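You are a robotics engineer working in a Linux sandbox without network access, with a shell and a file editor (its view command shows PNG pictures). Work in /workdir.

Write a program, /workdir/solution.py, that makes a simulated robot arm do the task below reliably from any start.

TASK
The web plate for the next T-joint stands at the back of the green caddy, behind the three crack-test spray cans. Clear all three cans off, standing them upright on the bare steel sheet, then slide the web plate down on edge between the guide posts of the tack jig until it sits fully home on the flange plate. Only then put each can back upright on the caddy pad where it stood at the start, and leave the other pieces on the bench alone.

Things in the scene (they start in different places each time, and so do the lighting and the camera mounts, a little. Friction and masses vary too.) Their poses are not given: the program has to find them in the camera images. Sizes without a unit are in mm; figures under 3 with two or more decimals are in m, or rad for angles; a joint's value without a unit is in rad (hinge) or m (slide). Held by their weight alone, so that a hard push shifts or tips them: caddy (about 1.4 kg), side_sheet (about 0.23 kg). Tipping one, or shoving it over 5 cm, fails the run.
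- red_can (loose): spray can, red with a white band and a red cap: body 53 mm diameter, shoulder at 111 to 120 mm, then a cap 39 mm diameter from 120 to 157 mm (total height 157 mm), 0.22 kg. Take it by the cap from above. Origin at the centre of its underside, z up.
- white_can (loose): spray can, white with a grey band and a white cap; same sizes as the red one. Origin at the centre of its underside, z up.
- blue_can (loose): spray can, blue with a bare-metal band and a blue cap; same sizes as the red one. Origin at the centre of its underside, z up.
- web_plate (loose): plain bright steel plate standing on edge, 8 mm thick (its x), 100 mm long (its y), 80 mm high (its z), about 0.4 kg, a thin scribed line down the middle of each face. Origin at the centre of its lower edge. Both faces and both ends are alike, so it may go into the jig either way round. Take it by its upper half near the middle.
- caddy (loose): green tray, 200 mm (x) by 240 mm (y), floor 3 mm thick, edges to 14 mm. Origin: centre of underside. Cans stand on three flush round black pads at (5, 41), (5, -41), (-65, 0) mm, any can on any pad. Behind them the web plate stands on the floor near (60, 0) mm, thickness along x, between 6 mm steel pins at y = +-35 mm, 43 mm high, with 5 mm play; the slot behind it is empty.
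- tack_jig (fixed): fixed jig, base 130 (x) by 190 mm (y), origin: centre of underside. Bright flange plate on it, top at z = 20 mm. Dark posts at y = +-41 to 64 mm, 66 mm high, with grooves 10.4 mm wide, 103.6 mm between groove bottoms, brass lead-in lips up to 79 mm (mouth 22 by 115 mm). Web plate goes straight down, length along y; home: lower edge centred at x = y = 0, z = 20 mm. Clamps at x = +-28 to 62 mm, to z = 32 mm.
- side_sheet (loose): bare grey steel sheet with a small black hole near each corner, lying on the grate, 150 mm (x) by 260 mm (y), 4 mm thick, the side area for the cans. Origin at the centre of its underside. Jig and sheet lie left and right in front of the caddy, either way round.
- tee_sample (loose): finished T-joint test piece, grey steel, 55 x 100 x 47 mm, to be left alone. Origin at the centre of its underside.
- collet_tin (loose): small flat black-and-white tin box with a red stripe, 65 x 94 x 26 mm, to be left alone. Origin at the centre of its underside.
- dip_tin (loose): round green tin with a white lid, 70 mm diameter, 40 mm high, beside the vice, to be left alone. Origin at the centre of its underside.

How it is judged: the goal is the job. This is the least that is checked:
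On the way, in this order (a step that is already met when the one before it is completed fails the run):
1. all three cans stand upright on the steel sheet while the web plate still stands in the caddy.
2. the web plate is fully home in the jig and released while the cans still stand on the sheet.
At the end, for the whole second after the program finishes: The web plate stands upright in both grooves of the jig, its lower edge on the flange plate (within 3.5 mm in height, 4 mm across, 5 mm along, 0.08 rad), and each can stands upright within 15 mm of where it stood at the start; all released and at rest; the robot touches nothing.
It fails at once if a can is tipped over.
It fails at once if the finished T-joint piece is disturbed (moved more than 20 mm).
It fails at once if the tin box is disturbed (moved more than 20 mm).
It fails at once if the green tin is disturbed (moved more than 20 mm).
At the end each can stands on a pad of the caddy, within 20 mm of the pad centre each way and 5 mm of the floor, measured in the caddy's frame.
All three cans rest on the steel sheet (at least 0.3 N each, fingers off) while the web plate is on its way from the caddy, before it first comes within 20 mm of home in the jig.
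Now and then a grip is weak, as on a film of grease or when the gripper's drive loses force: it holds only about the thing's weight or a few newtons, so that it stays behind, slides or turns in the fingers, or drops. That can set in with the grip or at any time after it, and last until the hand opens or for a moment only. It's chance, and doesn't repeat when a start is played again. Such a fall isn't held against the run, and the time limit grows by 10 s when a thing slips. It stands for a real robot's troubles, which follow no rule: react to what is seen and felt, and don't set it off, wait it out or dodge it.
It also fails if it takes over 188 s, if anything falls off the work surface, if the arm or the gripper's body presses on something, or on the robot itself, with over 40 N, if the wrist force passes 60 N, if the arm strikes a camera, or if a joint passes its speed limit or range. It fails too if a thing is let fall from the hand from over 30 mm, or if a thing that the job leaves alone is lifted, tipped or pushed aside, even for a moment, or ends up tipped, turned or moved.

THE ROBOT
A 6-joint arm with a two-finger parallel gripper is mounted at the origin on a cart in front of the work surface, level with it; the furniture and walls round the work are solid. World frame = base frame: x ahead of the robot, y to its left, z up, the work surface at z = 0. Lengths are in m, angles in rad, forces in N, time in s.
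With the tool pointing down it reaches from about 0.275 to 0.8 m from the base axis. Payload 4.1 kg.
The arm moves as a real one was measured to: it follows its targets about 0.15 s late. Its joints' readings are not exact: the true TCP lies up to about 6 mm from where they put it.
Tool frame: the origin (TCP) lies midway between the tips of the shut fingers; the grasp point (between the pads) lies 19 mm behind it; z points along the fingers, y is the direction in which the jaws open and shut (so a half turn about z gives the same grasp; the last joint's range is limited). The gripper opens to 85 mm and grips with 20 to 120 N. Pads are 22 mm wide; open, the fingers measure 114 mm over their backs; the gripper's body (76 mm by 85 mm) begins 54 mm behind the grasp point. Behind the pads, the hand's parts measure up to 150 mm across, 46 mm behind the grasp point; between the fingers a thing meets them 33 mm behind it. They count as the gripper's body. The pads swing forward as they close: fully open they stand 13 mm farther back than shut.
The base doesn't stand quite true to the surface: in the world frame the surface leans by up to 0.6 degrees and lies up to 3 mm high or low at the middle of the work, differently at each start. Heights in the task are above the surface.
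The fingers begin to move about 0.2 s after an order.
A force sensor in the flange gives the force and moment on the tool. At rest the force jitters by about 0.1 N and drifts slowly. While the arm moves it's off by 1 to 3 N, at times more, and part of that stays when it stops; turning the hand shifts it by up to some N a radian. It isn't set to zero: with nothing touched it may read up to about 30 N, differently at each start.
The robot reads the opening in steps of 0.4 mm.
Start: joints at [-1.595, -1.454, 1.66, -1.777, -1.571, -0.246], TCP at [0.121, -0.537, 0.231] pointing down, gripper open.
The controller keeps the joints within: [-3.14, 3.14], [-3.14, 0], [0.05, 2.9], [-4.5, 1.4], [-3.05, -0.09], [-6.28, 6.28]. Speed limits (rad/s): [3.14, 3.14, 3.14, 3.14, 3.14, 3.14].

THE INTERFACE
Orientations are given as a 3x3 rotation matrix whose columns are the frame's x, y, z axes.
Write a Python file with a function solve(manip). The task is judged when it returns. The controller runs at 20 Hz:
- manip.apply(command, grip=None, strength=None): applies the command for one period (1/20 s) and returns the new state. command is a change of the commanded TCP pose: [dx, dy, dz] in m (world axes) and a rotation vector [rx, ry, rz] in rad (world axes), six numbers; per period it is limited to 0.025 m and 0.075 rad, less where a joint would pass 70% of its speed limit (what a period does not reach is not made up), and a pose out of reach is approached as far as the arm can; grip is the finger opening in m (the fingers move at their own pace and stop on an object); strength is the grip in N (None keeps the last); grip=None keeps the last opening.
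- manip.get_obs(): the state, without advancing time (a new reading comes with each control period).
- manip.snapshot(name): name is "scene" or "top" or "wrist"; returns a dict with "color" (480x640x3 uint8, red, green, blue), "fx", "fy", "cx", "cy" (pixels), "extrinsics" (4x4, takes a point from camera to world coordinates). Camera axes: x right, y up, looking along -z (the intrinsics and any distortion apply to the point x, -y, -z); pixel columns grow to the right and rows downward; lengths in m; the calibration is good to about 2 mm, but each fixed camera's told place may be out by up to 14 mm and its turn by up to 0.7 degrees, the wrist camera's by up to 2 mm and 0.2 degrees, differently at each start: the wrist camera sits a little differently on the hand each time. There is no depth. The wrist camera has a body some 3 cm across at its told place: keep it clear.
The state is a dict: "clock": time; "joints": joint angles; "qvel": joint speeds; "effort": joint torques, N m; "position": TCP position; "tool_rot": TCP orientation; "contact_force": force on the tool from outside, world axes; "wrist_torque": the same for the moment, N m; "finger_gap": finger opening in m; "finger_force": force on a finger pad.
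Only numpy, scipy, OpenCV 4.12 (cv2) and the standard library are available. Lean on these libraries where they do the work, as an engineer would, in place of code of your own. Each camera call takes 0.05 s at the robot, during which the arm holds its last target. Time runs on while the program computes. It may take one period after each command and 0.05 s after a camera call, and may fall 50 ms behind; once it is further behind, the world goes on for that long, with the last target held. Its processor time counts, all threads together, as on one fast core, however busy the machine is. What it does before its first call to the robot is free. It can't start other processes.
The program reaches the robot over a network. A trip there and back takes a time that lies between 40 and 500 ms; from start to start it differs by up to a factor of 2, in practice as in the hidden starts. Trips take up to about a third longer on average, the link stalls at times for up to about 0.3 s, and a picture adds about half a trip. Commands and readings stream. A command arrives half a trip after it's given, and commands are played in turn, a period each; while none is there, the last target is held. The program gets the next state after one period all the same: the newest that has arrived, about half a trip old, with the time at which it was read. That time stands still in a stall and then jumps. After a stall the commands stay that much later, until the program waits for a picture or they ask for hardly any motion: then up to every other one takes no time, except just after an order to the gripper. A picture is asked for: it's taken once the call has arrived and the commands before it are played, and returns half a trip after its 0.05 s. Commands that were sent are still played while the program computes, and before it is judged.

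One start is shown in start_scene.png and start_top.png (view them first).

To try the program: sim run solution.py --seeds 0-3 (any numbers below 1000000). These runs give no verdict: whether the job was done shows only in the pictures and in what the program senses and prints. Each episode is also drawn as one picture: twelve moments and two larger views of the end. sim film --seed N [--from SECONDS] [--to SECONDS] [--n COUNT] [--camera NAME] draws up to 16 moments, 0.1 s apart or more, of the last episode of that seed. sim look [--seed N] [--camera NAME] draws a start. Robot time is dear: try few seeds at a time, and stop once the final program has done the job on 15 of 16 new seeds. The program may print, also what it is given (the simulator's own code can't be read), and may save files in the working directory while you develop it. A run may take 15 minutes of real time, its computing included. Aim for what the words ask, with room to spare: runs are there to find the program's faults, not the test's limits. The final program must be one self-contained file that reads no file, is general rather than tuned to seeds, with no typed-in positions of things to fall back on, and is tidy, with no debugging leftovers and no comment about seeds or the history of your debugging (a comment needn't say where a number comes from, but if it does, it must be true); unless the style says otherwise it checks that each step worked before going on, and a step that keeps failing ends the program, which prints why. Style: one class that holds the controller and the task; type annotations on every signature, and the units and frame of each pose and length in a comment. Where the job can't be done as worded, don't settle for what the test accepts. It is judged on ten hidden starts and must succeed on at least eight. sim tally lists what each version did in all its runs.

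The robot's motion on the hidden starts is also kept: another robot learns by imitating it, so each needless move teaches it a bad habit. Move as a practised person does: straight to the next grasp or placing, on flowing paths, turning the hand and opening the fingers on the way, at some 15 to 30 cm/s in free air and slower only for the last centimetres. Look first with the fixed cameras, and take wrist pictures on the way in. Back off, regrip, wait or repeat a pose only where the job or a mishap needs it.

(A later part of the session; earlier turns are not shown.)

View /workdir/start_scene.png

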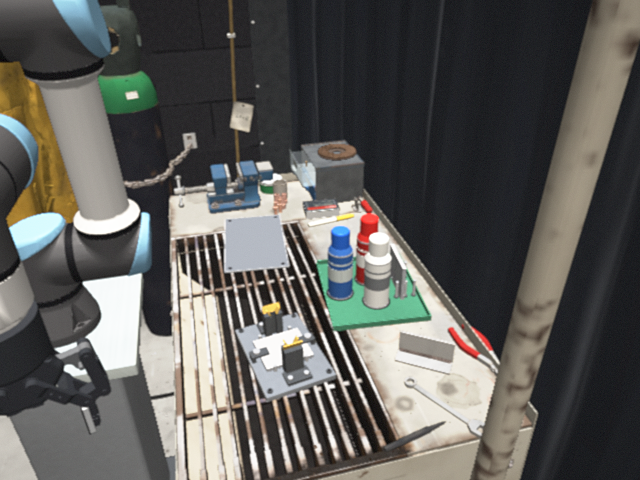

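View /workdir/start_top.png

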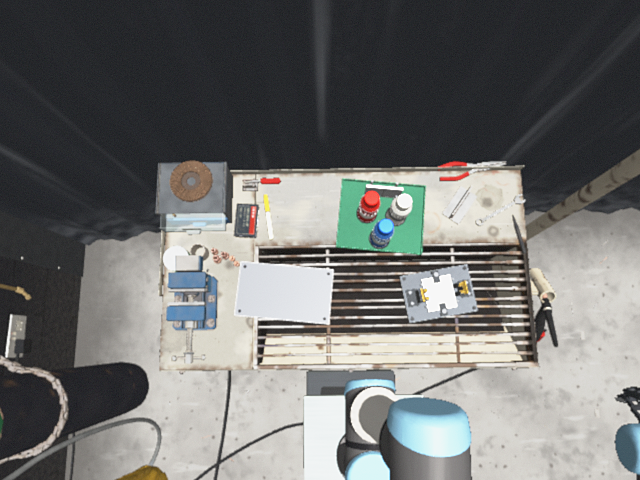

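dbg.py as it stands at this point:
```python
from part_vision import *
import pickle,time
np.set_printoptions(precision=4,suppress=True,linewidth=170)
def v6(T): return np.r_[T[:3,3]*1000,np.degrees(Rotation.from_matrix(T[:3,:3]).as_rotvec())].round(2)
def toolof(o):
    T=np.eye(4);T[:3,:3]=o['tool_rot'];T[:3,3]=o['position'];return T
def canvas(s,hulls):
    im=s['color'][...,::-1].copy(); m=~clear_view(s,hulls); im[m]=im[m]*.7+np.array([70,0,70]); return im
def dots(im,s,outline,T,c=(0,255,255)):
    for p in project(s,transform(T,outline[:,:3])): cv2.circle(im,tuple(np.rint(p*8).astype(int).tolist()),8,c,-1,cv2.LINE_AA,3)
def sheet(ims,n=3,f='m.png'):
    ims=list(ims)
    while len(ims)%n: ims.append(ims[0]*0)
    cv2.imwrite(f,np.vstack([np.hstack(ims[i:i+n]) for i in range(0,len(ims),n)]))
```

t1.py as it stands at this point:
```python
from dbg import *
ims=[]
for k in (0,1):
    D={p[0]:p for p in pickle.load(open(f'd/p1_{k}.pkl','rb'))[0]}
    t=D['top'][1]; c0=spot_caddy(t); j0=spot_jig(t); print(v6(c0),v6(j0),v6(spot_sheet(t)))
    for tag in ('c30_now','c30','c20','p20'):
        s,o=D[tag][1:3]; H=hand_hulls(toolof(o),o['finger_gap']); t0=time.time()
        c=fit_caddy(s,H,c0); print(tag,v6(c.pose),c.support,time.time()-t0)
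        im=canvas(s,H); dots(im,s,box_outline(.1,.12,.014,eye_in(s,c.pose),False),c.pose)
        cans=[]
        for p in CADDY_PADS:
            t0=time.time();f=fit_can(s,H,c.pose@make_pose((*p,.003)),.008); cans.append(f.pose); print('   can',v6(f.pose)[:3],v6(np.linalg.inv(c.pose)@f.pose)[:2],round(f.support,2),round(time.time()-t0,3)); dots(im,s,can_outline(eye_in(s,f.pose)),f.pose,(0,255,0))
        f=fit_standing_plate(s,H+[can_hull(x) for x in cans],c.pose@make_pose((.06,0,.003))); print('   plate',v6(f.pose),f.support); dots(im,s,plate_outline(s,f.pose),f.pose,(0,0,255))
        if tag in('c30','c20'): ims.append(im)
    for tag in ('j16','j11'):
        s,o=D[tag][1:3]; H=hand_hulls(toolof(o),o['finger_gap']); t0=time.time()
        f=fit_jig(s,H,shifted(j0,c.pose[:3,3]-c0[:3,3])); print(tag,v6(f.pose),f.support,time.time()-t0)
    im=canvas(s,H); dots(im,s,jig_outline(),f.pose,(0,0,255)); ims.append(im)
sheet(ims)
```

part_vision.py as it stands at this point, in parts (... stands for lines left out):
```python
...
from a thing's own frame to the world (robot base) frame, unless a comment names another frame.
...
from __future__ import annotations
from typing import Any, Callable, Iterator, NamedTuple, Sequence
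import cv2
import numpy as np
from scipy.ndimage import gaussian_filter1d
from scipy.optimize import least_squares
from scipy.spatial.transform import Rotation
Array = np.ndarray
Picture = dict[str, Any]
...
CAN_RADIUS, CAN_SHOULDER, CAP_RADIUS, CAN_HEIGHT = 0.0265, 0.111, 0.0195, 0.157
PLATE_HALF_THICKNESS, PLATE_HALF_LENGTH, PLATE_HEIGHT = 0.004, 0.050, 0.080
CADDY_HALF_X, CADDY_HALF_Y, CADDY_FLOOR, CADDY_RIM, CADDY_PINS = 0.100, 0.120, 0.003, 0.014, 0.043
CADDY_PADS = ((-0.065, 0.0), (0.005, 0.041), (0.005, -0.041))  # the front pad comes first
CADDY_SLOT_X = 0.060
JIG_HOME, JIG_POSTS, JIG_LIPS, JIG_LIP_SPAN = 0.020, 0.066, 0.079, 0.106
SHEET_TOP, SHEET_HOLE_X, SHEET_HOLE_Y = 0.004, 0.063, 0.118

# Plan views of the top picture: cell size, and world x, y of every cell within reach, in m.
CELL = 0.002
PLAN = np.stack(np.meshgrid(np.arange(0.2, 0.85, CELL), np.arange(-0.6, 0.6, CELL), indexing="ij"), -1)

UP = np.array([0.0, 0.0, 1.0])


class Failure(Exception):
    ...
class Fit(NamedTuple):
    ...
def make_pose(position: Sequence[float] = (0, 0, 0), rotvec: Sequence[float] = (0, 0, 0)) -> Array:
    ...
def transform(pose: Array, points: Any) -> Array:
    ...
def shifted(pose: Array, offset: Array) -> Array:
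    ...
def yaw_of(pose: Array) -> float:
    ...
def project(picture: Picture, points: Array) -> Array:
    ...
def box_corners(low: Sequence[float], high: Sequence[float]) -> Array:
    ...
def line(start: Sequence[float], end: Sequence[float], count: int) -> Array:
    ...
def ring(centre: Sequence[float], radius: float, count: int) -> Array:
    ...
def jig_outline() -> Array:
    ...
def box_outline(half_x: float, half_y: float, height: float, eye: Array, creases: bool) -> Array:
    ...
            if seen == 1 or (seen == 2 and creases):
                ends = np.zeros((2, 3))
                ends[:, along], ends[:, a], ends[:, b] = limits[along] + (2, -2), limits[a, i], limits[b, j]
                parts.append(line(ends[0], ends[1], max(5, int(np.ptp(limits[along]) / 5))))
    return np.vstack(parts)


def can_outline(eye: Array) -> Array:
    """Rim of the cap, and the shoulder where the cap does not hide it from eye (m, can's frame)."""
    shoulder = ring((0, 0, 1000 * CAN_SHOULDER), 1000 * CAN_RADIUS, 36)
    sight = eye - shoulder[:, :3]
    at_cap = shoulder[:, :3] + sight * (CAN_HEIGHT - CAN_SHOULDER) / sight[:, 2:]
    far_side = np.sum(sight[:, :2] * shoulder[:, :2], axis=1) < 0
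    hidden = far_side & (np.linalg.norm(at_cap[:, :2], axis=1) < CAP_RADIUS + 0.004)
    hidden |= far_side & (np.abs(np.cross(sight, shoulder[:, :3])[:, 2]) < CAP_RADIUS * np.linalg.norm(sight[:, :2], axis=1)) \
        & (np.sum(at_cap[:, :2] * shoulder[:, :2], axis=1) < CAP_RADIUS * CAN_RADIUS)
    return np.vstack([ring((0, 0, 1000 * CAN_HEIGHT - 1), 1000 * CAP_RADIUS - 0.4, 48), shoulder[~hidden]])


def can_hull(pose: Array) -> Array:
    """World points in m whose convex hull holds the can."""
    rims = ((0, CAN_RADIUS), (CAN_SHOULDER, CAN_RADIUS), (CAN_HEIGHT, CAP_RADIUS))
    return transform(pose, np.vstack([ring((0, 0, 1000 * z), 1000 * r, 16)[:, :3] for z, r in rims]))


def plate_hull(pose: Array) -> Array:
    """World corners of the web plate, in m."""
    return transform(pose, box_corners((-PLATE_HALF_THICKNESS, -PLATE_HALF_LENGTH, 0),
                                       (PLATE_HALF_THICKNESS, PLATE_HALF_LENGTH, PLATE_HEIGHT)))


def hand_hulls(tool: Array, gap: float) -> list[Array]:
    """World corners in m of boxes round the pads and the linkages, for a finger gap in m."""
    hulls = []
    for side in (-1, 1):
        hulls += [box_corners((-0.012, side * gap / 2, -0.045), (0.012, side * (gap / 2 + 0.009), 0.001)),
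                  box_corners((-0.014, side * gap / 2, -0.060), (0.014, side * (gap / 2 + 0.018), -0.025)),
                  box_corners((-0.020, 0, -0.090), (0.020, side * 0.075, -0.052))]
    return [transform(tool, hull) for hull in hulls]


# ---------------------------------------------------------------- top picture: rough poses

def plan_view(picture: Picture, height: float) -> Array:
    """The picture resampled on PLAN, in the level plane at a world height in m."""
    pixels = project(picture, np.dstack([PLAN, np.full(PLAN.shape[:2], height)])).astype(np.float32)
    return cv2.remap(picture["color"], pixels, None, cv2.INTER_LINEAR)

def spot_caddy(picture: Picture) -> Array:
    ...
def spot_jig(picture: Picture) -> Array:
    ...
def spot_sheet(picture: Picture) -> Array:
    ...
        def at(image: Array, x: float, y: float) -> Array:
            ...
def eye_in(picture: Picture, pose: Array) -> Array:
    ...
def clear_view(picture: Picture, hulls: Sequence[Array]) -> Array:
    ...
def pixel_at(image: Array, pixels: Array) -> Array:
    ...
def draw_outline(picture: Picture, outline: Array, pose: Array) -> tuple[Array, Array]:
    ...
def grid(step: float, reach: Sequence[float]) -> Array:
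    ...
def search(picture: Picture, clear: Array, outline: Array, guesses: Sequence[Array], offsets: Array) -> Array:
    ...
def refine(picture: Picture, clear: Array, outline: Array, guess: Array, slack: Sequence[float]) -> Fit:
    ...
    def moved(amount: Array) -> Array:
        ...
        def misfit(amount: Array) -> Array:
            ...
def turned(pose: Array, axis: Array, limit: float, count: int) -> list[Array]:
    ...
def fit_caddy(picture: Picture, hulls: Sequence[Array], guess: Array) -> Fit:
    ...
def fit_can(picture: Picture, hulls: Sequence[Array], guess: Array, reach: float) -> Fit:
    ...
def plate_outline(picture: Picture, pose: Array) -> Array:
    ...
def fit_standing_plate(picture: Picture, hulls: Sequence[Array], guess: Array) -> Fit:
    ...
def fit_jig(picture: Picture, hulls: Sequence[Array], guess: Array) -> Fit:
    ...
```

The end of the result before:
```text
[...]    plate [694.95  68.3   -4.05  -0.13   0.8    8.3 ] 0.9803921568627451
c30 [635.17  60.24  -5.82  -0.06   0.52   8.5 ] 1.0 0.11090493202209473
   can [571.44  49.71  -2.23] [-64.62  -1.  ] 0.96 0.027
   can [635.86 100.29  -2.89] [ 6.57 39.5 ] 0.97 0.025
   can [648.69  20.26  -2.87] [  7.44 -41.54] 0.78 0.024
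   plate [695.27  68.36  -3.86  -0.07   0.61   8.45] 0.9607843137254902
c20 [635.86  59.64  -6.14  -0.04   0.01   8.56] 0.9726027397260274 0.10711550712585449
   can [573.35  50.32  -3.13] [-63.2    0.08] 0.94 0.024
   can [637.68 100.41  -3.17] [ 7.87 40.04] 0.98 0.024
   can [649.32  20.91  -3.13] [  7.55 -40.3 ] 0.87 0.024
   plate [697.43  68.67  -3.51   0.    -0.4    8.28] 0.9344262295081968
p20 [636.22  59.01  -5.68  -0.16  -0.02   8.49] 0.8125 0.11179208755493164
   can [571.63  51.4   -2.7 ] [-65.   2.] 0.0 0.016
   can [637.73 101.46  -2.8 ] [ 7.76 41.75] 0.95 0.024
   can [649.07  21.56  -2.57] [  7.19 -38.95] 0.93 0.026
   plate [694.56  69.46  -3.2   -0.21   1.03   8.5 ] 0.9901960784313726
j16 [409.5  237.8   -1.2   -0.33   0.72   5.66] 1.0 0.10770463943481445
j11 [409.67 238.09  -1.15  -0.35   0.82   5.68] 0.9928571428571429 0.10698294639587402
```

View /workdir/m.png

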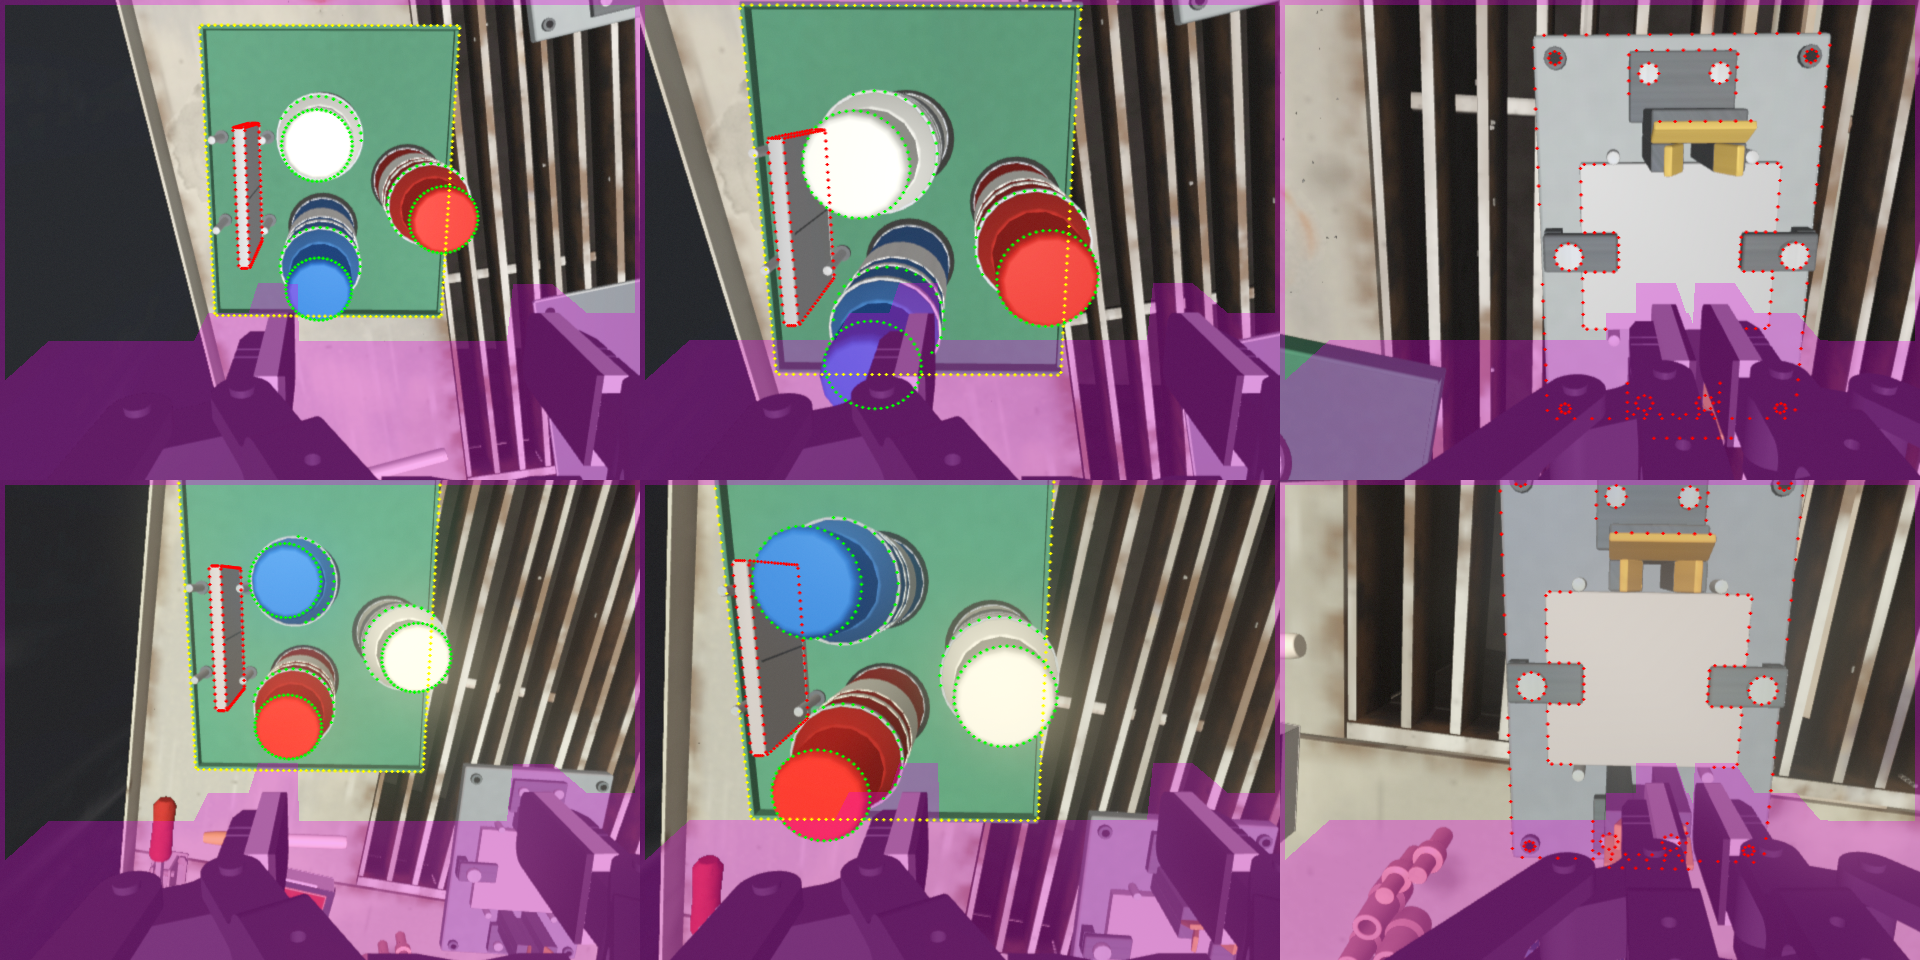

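```bash
cd /workdir; python3 -c "
import pickle,cv2,numpy as np
o=[]
for k,t in ((0,'c30'),(1,'c30'),(0,'c20'),(1,'c20')):
    P={p[0]:p for p in pickle.load(open(f'd/p1_{k}.pkl','rb'))[0]}
    o.append(cv2.resize(P[t][1]['color'][50:330,170:490,::-1],None,fx=3,fy=3,interpolation=cv2.INTER_CUBIC))
cv2.imwrite('m.png',np.vstack([np.hstack(o[:2]),np.hstack(o[2:])]))
"
cat > t2.py <<'E'
from dbg import *
import part_vision as pv
items=[]
for k in (0,1):
    D={p[0]:p for p in pickle.load(open(f'd/p1_{k}.pkl','rb'))[0]}
    s,o=D['c30'][1:3]; H=hand_hulls(toolof(o),o['finger_gap']); c=fit_caddy(s,H,spot_caddy(D['top'][1])).pose
    for p in CADDY_PADS:
        g=fit_can(s,H,c@make_pose((*p,.003)),.008).pose
        items.append([(D[t][1],clear_view(D[t][1],hand_hulls(toolof(D[t][2]),.065)),g) for t in ('c30','c20','p20')])
for z in (155,156,157):
  for r in (17.5,18,18.5,19,19.5):
    sup=[];sd=[]
    for it in items:
        F=[refine(s,cl,ring((0,0,z),r,48),g,(0.005, 0.005, 1e-4, 1e-4, 1e-4, 1e-4)) for s,cl,g in it]; F=[f for f in F if f.support>0]
        sup+=[f.support for f in F]; sd+=[np.linalg.norm(f.pose[:2,3]-F[0].pose[:2,3]) for f in F[1:]]
    print(z,r,np.mean(sup).round(3),(np.array(sd)*1000).round(1))
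for z in (109,111,113):
  for r in (25,25.5,26,26.5,27,27.5):
    sup=[]
    for it in items:
        for s,cl,g in it:
            o=can_outline(eye_in(s,g))[48:].copy(); o[:,:2]*=r/26.5; o[:,2]=z/1000
            f=refine(s,cl,o,g,(0.0003, 0.0003, 1e-4, 1e-4, 1e-4, 1e-4))
            if f.support>0: sup.append(f.support)
    print(z,r,np.mean(sup).round(3))
E
python3 t2.py
```

View /workdir/m.png

```text
155 17.5 0.63 [0.9 1.5 2.3 0.5 0.7 1.6 1.1]
155 18 0.724 [1.1 1.4 1.8 1.1 0.8 1.2 0.6]
155 18.5 0.752 [0.2 0.7 0.6 0.5 1.1 1.  0.4 0.9]
155 19 0.878 [0.6 1.3 1.2 0.9 0.8 1.3 0.9 1.9]
155 19.5 0.8 [0.3 1.3 1.4 0.7 0.7 1.7 0.7 2.5]
156 17.5 0.687 [0.8 1.2 2.6 0.7 1.3 1.2]
156 18 0.774 [0.8 1.2 2.2 1.  2.  0.9 0.5]
156 18.5 0.761 [0.3 0.6 0.5 0.3 1.  0.7 0.8]
156 19 0.892 [0.5 1.4 0.7 0.8 0.6 1.1 1.9]
156 19.5 0.734 [0.1 1.2 0.9 0.8 0.4 1.6 0.5 2.2]
157 17.5 0.725 [0.8 1.  1.8 0.9 1.3 1.  1.1]
157 18 0.787 [1.1 1.  2.5 0.9 2.1 0.7 0.4]
157 18.5 0.791 [0.5 0.8 0.4 0.3 1.1 0.9 1.1]
157 19 0.878 [0.5 1.5 0.3 0.7 0.4 1.6 0.4 1.8]
157 19.5 0.707 [0.4 1.1 0.6 0.4 0.1 1.7 0.6 1.9]
109 25 0.934
109 25.5 0.945
109 26 0.839
109 26.5 0.896
109 27 0.925
109 27.5 0.902
111 25 0.95
111 25.5 0.957
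111 26 0.905
111 26.5 0.917
111 27 0.926
111 27.5 0.963
113 25 0.967
113 25.5 0.926
113 26 0.968
113 26.5 0.92
113 27 0.918
113 27.5 0.813
```

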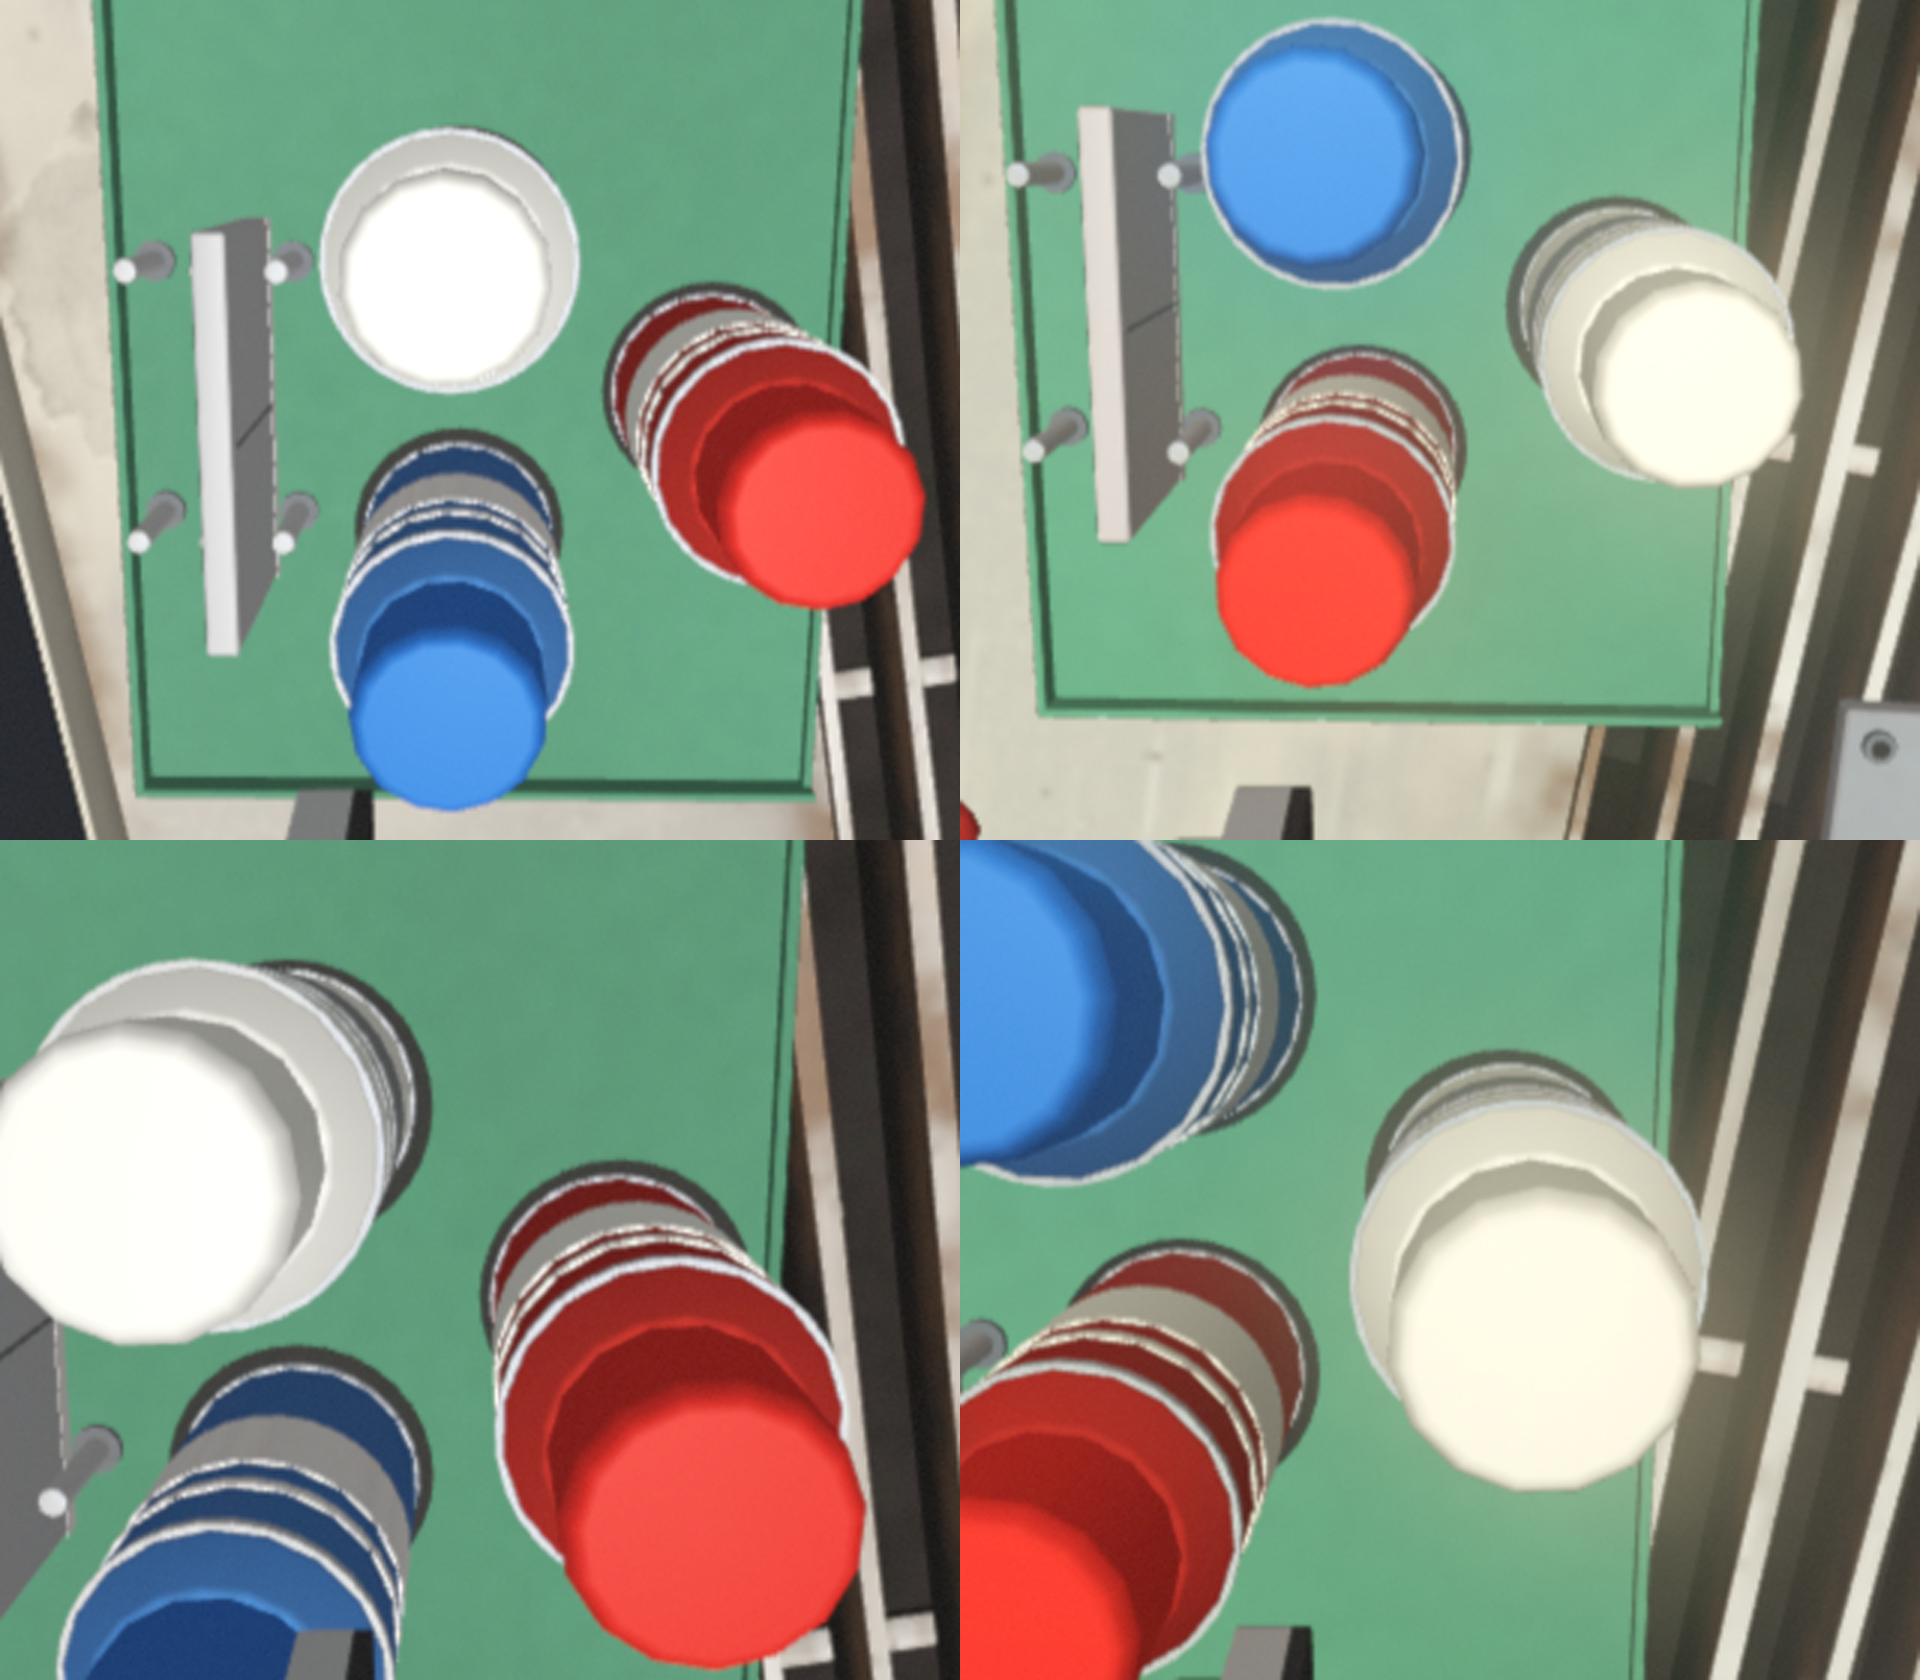

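```bash
cd /workdir; python3 - <<'E'
import re
s=open('part_vision.py').read()
a=s.index('def can_outline'); b=s.index('def can_hull')
s=s[:a]+'''def can_outline(eye: Array) -> Array:
    """The cap's bevelled rim, and its foot and the shoulder where it does not hide them from eye (m, can's frame)."""
    lower = np.vstack([ring((0, 0, 120), 19.5, 24), ring((0, 0, 111), 27, 36)])
    sight = eye - lower[:, :3]
    heights = np.linspace(0.125, CAN_HEIGHT, 9)[:, None, None]
    passing = lower[:, :2] + sight[:, :2] * (heights - lower[:, 2:3]) / sight[:, 2:]
    seen = np.linalg.norm(passing, axis=2).min(axis=0) > CAP_RADIUS + 0.0005
    return np.vstack([ring((0, 0, 155.5), 18.9, 48), lower[seen]])


'''+s[b:]
a=s.index('def hand_hulls'); b=s.index('# ---------------------------------------------------------------- top')
s=s[:a]+'''def hand_hulls(tool: Array, gap: float) -> list[Array]:
    """World corners in m of boxes round the pads and the linkages, for a finger gap in m."""
    inner, tip = gap / 2, -1.8 * gap ** 2  # the pads draw back as they open
    boxes = (((-0.0115, inner, tip - 0.04), (0.0115, inner + 0.008, tip)),
             ((-0.008, inner, tip - 0.06), (0.008, inner + 0.016, tip - 0.015)),
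             ((-0.0195, inner, tip - 0.06), (0.0195, inner + 0.020, tip - 0.040)),
             ((-0.016, 0, -0.09), (0.016, 0.075, tip - 0.052)))
    return [transform(tool, box_corners(*box) * (1, side, 1)) for box in boxes for side in (-1, 1)]


'''+s[b:]
s+='''

def fit_held_plate(picture: Picture, hulls: Sequence[Array], guess: Array) -> Fit:
    """The pose of the web plate in the fingers, where it may have slid or turned in its own plane."""
    clear, outline = clear_view(picture, hulls), plate_outline(picture, guess)
    pivot = make_pose((0, 0, PLATE_GRIP + PAD_CENTRE))
    guesses = [pose @ np.linalg.inv(pivot) for pose in turned(guess @ pivot, np.eye(3)[0], 0.04, 5)]
    pose = search(picture, clear, outline, guesses, grid(0.001, (0.002, 0.004, 0.004)))
    return refine(picture, clear, plate_outline(picture, pose), pose, (0.003, 0.004, 0.004, 0.03, 0.005, 0.005))
'''
s=s.replace('''# Plan views of''','''# Heights in m of the fingertips above the underside of the thing they hold.
CAN_GRIP, PLATE_GRIP = 0.126, 0.043
PAD_CENTRE = 0.019  # from the fingertips back to the middle of the pads

# Plan views of''')
open('part_vision.py','w').write(s)
E
cat > part_ctl.py <<'E'


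# ---------------------------------------------------------------- paths

PERIOD = 0.05
TRAVEL, NEAR, CREEP = 0.27, 0.07, 0.012  # speeds, m/s
ACCELERATION, TURN_RATE = 0.7, 0.7  # m/s^2, rad/s

# Tool axes in the frame of a grasped thing: pointing down, jaws along its x, camera on its -y side.
GRASP = np.array([[0.0, -1, 0, 0], [-1, 0, 0, 0], [0, 0, -1, 0], [0, 0, 0, 1]])


class Leg(NamedTuple):
    end: Array  # world position of the TCP, m
    speed: float = TRAVEL  # m/s
    blend: float = 0.0  # distance in m from the end at which the path starts to curve into the next leg


def plan_path(start: Array, legs: Sequence[Leg], rotation: Array, turn_legs: int) -> list[Array]:
    """Tool poses, one per period, along the legs with rounded corners, from rest to rest.

    The tool turns to the given world rotation during the first turn_legs legs.
    """
    corners = np.array([start[:3, 3], *(leg.end for leg in legs)])
    lengths = np.linalg.norm(np.diff(corners, axis=0), axis=1) + 1e-9
    ends = np.append(0, np.cumsum(lengths))
    along = np.linspace(0, ends[-1], int(ends[-1] / 0.0005) + 3)
    points = np.column_stack([np.interp(along, ends, axis) for axis in corners.T])
    blends = np.zeros(len(corners))
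    for i in range(1, len(legs)):
        blends[i] = min(legs[i - 1].blend, lengths[i - 1] - blends[i - 1], lengths[i])
        inside = np.abs(along - ends[i]) < blends[i]
        share = ((along[inside] - ends[i]) / blends[i] + 1)[:, None] / 2
        back, ahead = (corners[i - 1] - corners[i]) / lengths[i - 1], (corners[i + 1] - corners[i]) / lengths[i]
        points[inside] = corners[i] + blends[i] * ((1 - share) ** 2 * back + share ** 2 * ahead)

    steps = np.linalg.norm(np.diff(points, axis=0), axis=1) + 1e-12
    directions = np.diff(points, axis=0) / steps[:, None]
    curvature = np.linalg.norm(np.diff(directions, axis=0), axis=1) / steps[1:] + 1e-9
    limit = np.array([leg.speed for leg in legs])[np.searchsorted(ends, along[1:-1]) - 1]
    squared = np.pad(np.minimum(limit ** 2, ACCELERATION / curvature), 1)
    gain = 2 * ACCELERATION * np.append(0, np.cumsum(steps))
    squared = np.minimum(gain + np.minimum.accumulate(squared - gain),
                         np.minimum.accumulate((squared + gain)[::-1])[::-1] - gain)
    speeds = np.sqrt(np.maximum(squared, 1e-12))
    times = np.append(0, np.cumsum(2 * steps / (speeds[1:] + speeds[:-1])))

    turn = Rotation.from_matrix(rotation @ start[:3, :3].T).as_rotvec()
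    turn_time = np.interp(ends[turn_legs], along, times)
    stretch = max(1.0, 1.5 * np.linalg.norm(turn) / TURN_RATE / turn_time)
    clock = np.arange(0, times[-1] * stretch + 3 * PERIOD, PERIOD) / stretch
    positions = np.column_stack([np.interp(clock, times, axis) for axis in points.T])
    positions = gaussian_filter1d(positions, 0.7, axis=0, mode="nearest", radius=1)
    shares = np.minimum(clock / turn_time, 1)
    poses = []
    for position, share in zip(positions, shares):
        pose = make_pose(position, turn * share ** 2 * (3 - 2 * share))
        pose[:3, :3] = pose[:3, :3] @ start[:3, :3]
        poses.append(pose)
    return poses


def level(pose: Array) -> Array:
    """The pose with its tilt taken out."""
    return make_pose(pose[:3, 3], UP * yaw_of(pose))


def grasp_on(pose: Array, height: float) -> Array:
    """Tool pose with the TCP at a height in m on a thing's z axis."""
    return pose @ make_pose(UP * height) @ GRASP


class Slip(Exception):
    """The fingers no longer hold the thing."""


class WebPlateJob:
    def __init__(self, manip: Any) -> None:
        self.manip = manip
        self.state = manip.get_obs()
        self.target = self.tool()
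        self.holding = 0.0

    def tool(self) -> Array:
        pose = make_pose(self.state["position"])
        pose[:3, :3] = self.state["tool_rot"]
        return pose

    def step(self, pose: Array, grip: float | None = None, strength: float | None = None) -> None:
        turn = Rotation.from_matrix(pose[:3, :3] @ self.target[:3, :3].T).as_rotvec()
        self.state = self.manip.apply(np.append(pose[:3, 3] - self.target[:3, 3], turn), grip, strength)
        self.target = pose
        if self.holding and self.state["finger_gap"] < self.holding - 0.004:
            raise Slip

    def move(self, legs, rotation, turn_legs=1, grip=None, stop=None) -> bool:
        for pose in plan_path(self.target, legs, rotation, turn_legs):
            self.step(pose, grip)
            grip = None
            if stop and stop():
                return True
        return False

    def settle(self, stop=None) -> bool:
        for _ in range(30):
            if np.linalg.norm(self.state["position"] - self.target[:3, 3]) < 0.0005:
                break
            self.step(self.target)
            if stop and stop():
                return True
        return False

    def look(self):
        picture = self.manip.snapshot("wrist")
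        self.state = self.manip.get_obs()
        return picture, hand_hulls(self.tool(), self.state["finger_gap"])

    def feeler(self, height, threshold):
        free = []
        def touched():
            force = self.state["contact_force"][2]
            if self.state["position"][2] > height or len(free) < 3:
                free.append(force)
                return False
            return force - np.median(free[-5:]) > threshold
        return touched

    def close(self, width, strength):
        self.step(self.target, 0.0, strength)
        for _ in range(50):
            gap = self.state["finger_gap"]
            self.step(self.target)
            if abs(self.state["finger_gap"] - gap) < 0.0005 and self.state["finger_gap"] < width + 0.004 and self.state["finger_force"] > 5:
                break
        print("closed", self.state["finger_gap"], self.state["finger_force"])
        self.holding = self.state["finger_gap"]

    def release(self, opening):
        width, self.holding = self.holding, 0.0
        self.step(self.target, opening)
        for _ in range(40):
            if self.state["finger_gap"] > width + 0.004:
                return
            self.step(self.target)

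    def lower(self, legs, goal, margin, turn_legs):
        end = goal[:3, 3]
        touched = self.feeler(end[2] + margin, 4.0)
        legs = [*legs, Leg(end + UP * margin, NEAR), Leg(end - UP * margin * 1.5, CREEP)]
        hit = self.move(legs, goal[:3, :3], turn_legs, stop=touched) or self.settle(touched)
        print("touch", hit, self.state["clock"], (self.state["position"] - end) * 1000, (self.target[2, 3] - end[2]) * 1000)
        contact = shifted(self.target, UP * (self.state["position"][2] - self.target[2, 3]))
        self.step(contact)
        return contact

    def carry_can(self, start, goal, margin):
        tool = grasp_on(start, CAN_GRIP)
        p, here = tool[:3, 3], self.target[:3, 3]
        top = p[2] + 0.065
        legs = [Leg(np.append(p[:2], top), TRAVEL, 0.025), Leg(p + UP * 0.02), Leg(p, NEAR)]
        if here[2] < top - 0.01:
            legs.insert(0, Leg(np.append(here[:2], top), TRAVEL, 0.025))
        self.move(legs, tool[:3, :3], len(legs) - 2, grip=0.060)
        self.close(0.039, 60)
        end = grasp_on(goal, CAN_GRIP)
        top = max(p[2], end[2, 3]) + 0.035
        c = self.lower([Leg(np.append(p[:2], top), TRAVEL, 0.018), Leg(np.append(end[:2, 3], top), TRAVEL, 0.018)], end, margin, 2)
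        self.release(0.060)
        return shifted(goal, UP * (c[2, 3] - end[2, 3]))

    def run(self):
        top = self.manip.snapshot("top")
        rough, jig, sheet = spot_caddy(top), spot_jig(top), spot_sheet(top)
        view = rough @ make_pose((-0.055, 0.01, 0.28)) @ GRASP
        self.move([Leg(view[:3, 3])], view[:3, :3])
        picture, hand = self.look()
        caddy, support = fit_caddy(picture, hand, rough)
        caddy = level(caddy)
        offset = caddy[:3, 3] - rough[:3, 3]
        jig, sheet = shifted(jig, offset), shifted(sheet, offset)
        side = np.sign(sheet[1, 3] - caddy[1, 3])
        pads = sorted(CADDY_PADS, key=lambda pad: (pad[0], -side * pad[1]))
        fits = [fit_can(picture, hand, caddy @ make_pose((*pad, CADDY_FLOOR)), 0.008) for pad in pads]
        print(support, [f.support for f in fits])
        homes = [f.pose for f in fits]
        parked = []
        for home, y in zip(homes, (0.076, 0, -0.076)):
            spot = home.copy()
            spot[:3, 3] = transform(sheet, (0, side * y, SHEET_TOP))
            if parked:
                spot[2, 3] = parked[-1][2, 3]
            parked.append(self.carry_can(home, spot, 0.004 if parked else 0.008))

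        plate = caddy @ make_pose((CADDY_SLOT_X, 0, CADDY_FLOOR))
        view = grasp_on(plate, 0.125)
        here = self.target[:3, 3]
        top = here[2] + 0.065
        self.move([Leg(np.append(here[:2], top), TRAVEL, 0.025), Leg(np.append((here[:2] + view[:2, 3]) / 2, top), TRAVEL, 0.1), Leg(view[:3, 3])], view[:3, :3], 3)
        picture, hand = self.look()
        plate, support = fit_standing_plate(picture, hand, plate)
        print("plate", support)
        plate = level(plate)
        tool = grasp_on(plate, PLATE_GRIP)
        p = tool[:3, 3]
        self.move([Leg(p + UP * 0.05, TRAVEL, 0.01), Leg(p + UP * 0.02), Leg(p, NEAR)], tool[:3, :3], grip=0.030)
        self.close(0.008, 80)
        held = np.linalg.inv(tool) @ plate
        view = grasp_on(shifted(jig, UP * (JIG_LIPS + 0.02)), PLATE_GRIP)
        self.move([Leg(np.append(p[:2], view[2, 3]), TRAVEL, 0.045), Leg(view[:3, 3])], view[:3, :3], 2)
        picture, hand = self.look()
        tool = self.tool()
        plate, s1 = fit_held_plate(picture, hand, tool @ held)
        jig, s2 = fit_jig(picture, [*hand, plate_hull(plate)], jig)
        d = np.linalg.inv(tool @ held) @ plate
        print("held", s1, s2, d[:3, 3] * 1000, Rotation.from_matrix(d[:3, :3]).as_rotvec(degrees=True))
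        held = np.linalg.inv(tool) @ plate
        goal = jig @ make_pose(UP * JIG_HOME) @ np.linalg.inv(held)
        self.step(self.target, None, 25)
        self.lower([Leg(goal[:3, 3] + jig[:3, 2] * (JIG_LIPS - JIG_HOME + 0.008), NEAR, 0.006)], goal, 0.004, 1)
        self.release(0.060)
        self.move([Leg(self.target[:3, 3] + UP * 0.08)], self.target[:3, :3])
        picture, hand = self.look()
        plate, s1 = fit_standing_plate(picture, hand, jig @ make_pose(UP * JIG_HOME))
        d = np.linalg.inv(jig) @ plate
        print("home", s1, d[:3, 3] * 1000, Rotation.from_matrix(d[:3, :3]).as_rotvec(degrees=True))
        for start, home in zip(parked[::-1], homes[::-1]):
            self.carry_can(start, home, 0.003)
        self.move([Leg(self.target[:3, 3] + UP * 0.08)], self.target[:3, :3])
        self.look()


def solve(manip: Any) -> None:
    WebPlateJob(manip).run()
E
cat > harness.py <<'E'


import pickle as _pk, os as _os
_solve = solve
class _Rec:
    def __init__(s, m): s.m=m; s.log=[]; s.pics=[]; s.p=m.get_obs()['position'].copy()
    def get_obs(s): return s.m.get_obs()
    def apply(s, c, grip=None, strength=None):
        o=s.m.apply(c,grip,strength); s.p=s.p+np.asarray(c)[:3]; s.log.append((s.p,grip,strength,o)); return o
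    def snapshot(s, n):
        im=s.m.snapshot(n); o=s.m.get_obs(); s.pics.append((f"{n}{o['clock']:.1f}",im,o,len(s.log))); return im
def solve(manip):
    np.set_printoptions(precision=2,suppress=True,linewidth=150)
    r=_Rec(manip)
    try: _solve(r)
    finally:
        k=0
        while True:
            try: f=open(f'd/r_{k}.pkl','xb'); break
            except FileExistsError: k+=1
        _pk.dump((r.pics,r.log),f); f.close(); print('log',k)
E
cat part_vision.py part_ctl.py harness.py > dev.py; python3 t1.py | head -20; sim run dev.py --seeds 0-0
```

```text
[645.81 -35.85   0.     0.     0.   -10.67] [ 411.88 -208.67    0.      0.      0.      2.76] [407.47 233.33   0.     0.     0.     3.  ]
c30_now [636.59 -34.29  -2.7    0.39   0.44 -10.72] 0.9929577464788732 0.17541718482971191
   can [573.22 -21.36   0.84] [-64.69   0.93] 0.8 0.043
   can [649.39   6.65   0.52] [ 4.94 42.62] 0.82 0.042
   can [634.68 -75.23   0.  ] [  5.72 -40.56] 0.74 0.041
   plate [698.12 -41.77  -0.19   0.3   -0.23 -10.71] 0.8861788617886179
c30 [636.58 -34.41  -2.39   0.51   0.46 -10.66] 0.9861111111111112 0.17175006866455078
   can [573.32 -21.02   1.19] [-64.67   1.49] 0.84 0.043
   can [649.43   6.84   0.92] [ 4.98 42.94] 0.79 0.042
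   can [635.13 -74.37   0.23] [  5.94 -39.52] 0.71 0.042
   plate [698.1  -41.87  -0.09   0.39  -0.2  -10.64] 0.8699186991869918
c20 [637.49 -33.08  -3.25  -0.06   0.3  -10.78] 0.9489795918367347 0.16114091873168945
   can [574.05 -22.27   0.09] [-64.35  -1.26] 0.96 0.043
   can [650.29   5.94  -0.34] [ 5.26 40.72] 1.0 0.041
   can [635.28 -76.93  -0.21] [  6.02 -43.49] 0.92 0.042
   plate [698.   -42.19  -0.47  -0.05   0.36 -10.9 ] 0.9130434782608695
p20 [637.55 -30.89  -4.69   0.09   0.15 -10.69] 0.8728813559322034 0.16663837432861328
   can [580.25 -27.2   -1.54] [-57.  -7.] 0.0 0.025
   can [649.46   8.59  -1.65] [ 4.36 41.01] 0.91 0.039
   can [634.28 -75.12  -1.75] [  4.98 -44.06] 0.68 0.04
seed 0: ran (56.87 s, 0.47 s of it while the program computed)
  peaks (forces smoothed over 0.04 s; joint_speed as a share of its limit): {'wrist_N': 43.14, 'joint_speed': 0.26}
  printed:
    0.9863945578231292 [0.8205128205128205, 0.8333333333333334, 0.918918918918919]
    closed 0.037663999999999996 59.691601395606995
    touch True 8.775 [0.02 0.08 2.51] -0.7204681001935775
    closed 0.037663999999999996 60.02505540847778
    touch True 15.675 [ 0.    0.03 -0.54] -3.7014807054985277
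    closed 0.037663999999999996 60.008779764175415
    touch True 22.425 [-0.11 -0.    0.09] -2.9560730855459907
    plate 0.8691588785046729
    closed 0.007039999999999999 79.17765855789185
    held 0.6825396825396826 0.9871794871794872 [ 1.66  1.97 -0.79] [ 0.   -0.23 -0.02]
    touch True 32.1917 [ 1.24  0.09 -3.99] -5.999999999999998
    home 0.782608695652174 [-0.77 -8.38 20.08] [-0.03  0.68 -0.41]
    closed 0.037663999999999996 59.58596885204315
    touch True 39.9667 [ 0.03 -0.05  0.44] -2.8856798894536517
    closed 0.037663999999999996 59.37257766723633
    touch True 46.8167 [-0.04 -0.03  0.4 ] -3.6548344027977353
    closed 0.037663999999999996 60.282636880874634
    touch True 53.9667 [ 0.03 -0.06  0.19] -3.117249010169021
    log 0
seed 0 drawn, picture: /workdir/pics/film_4_0.png
1 run
```

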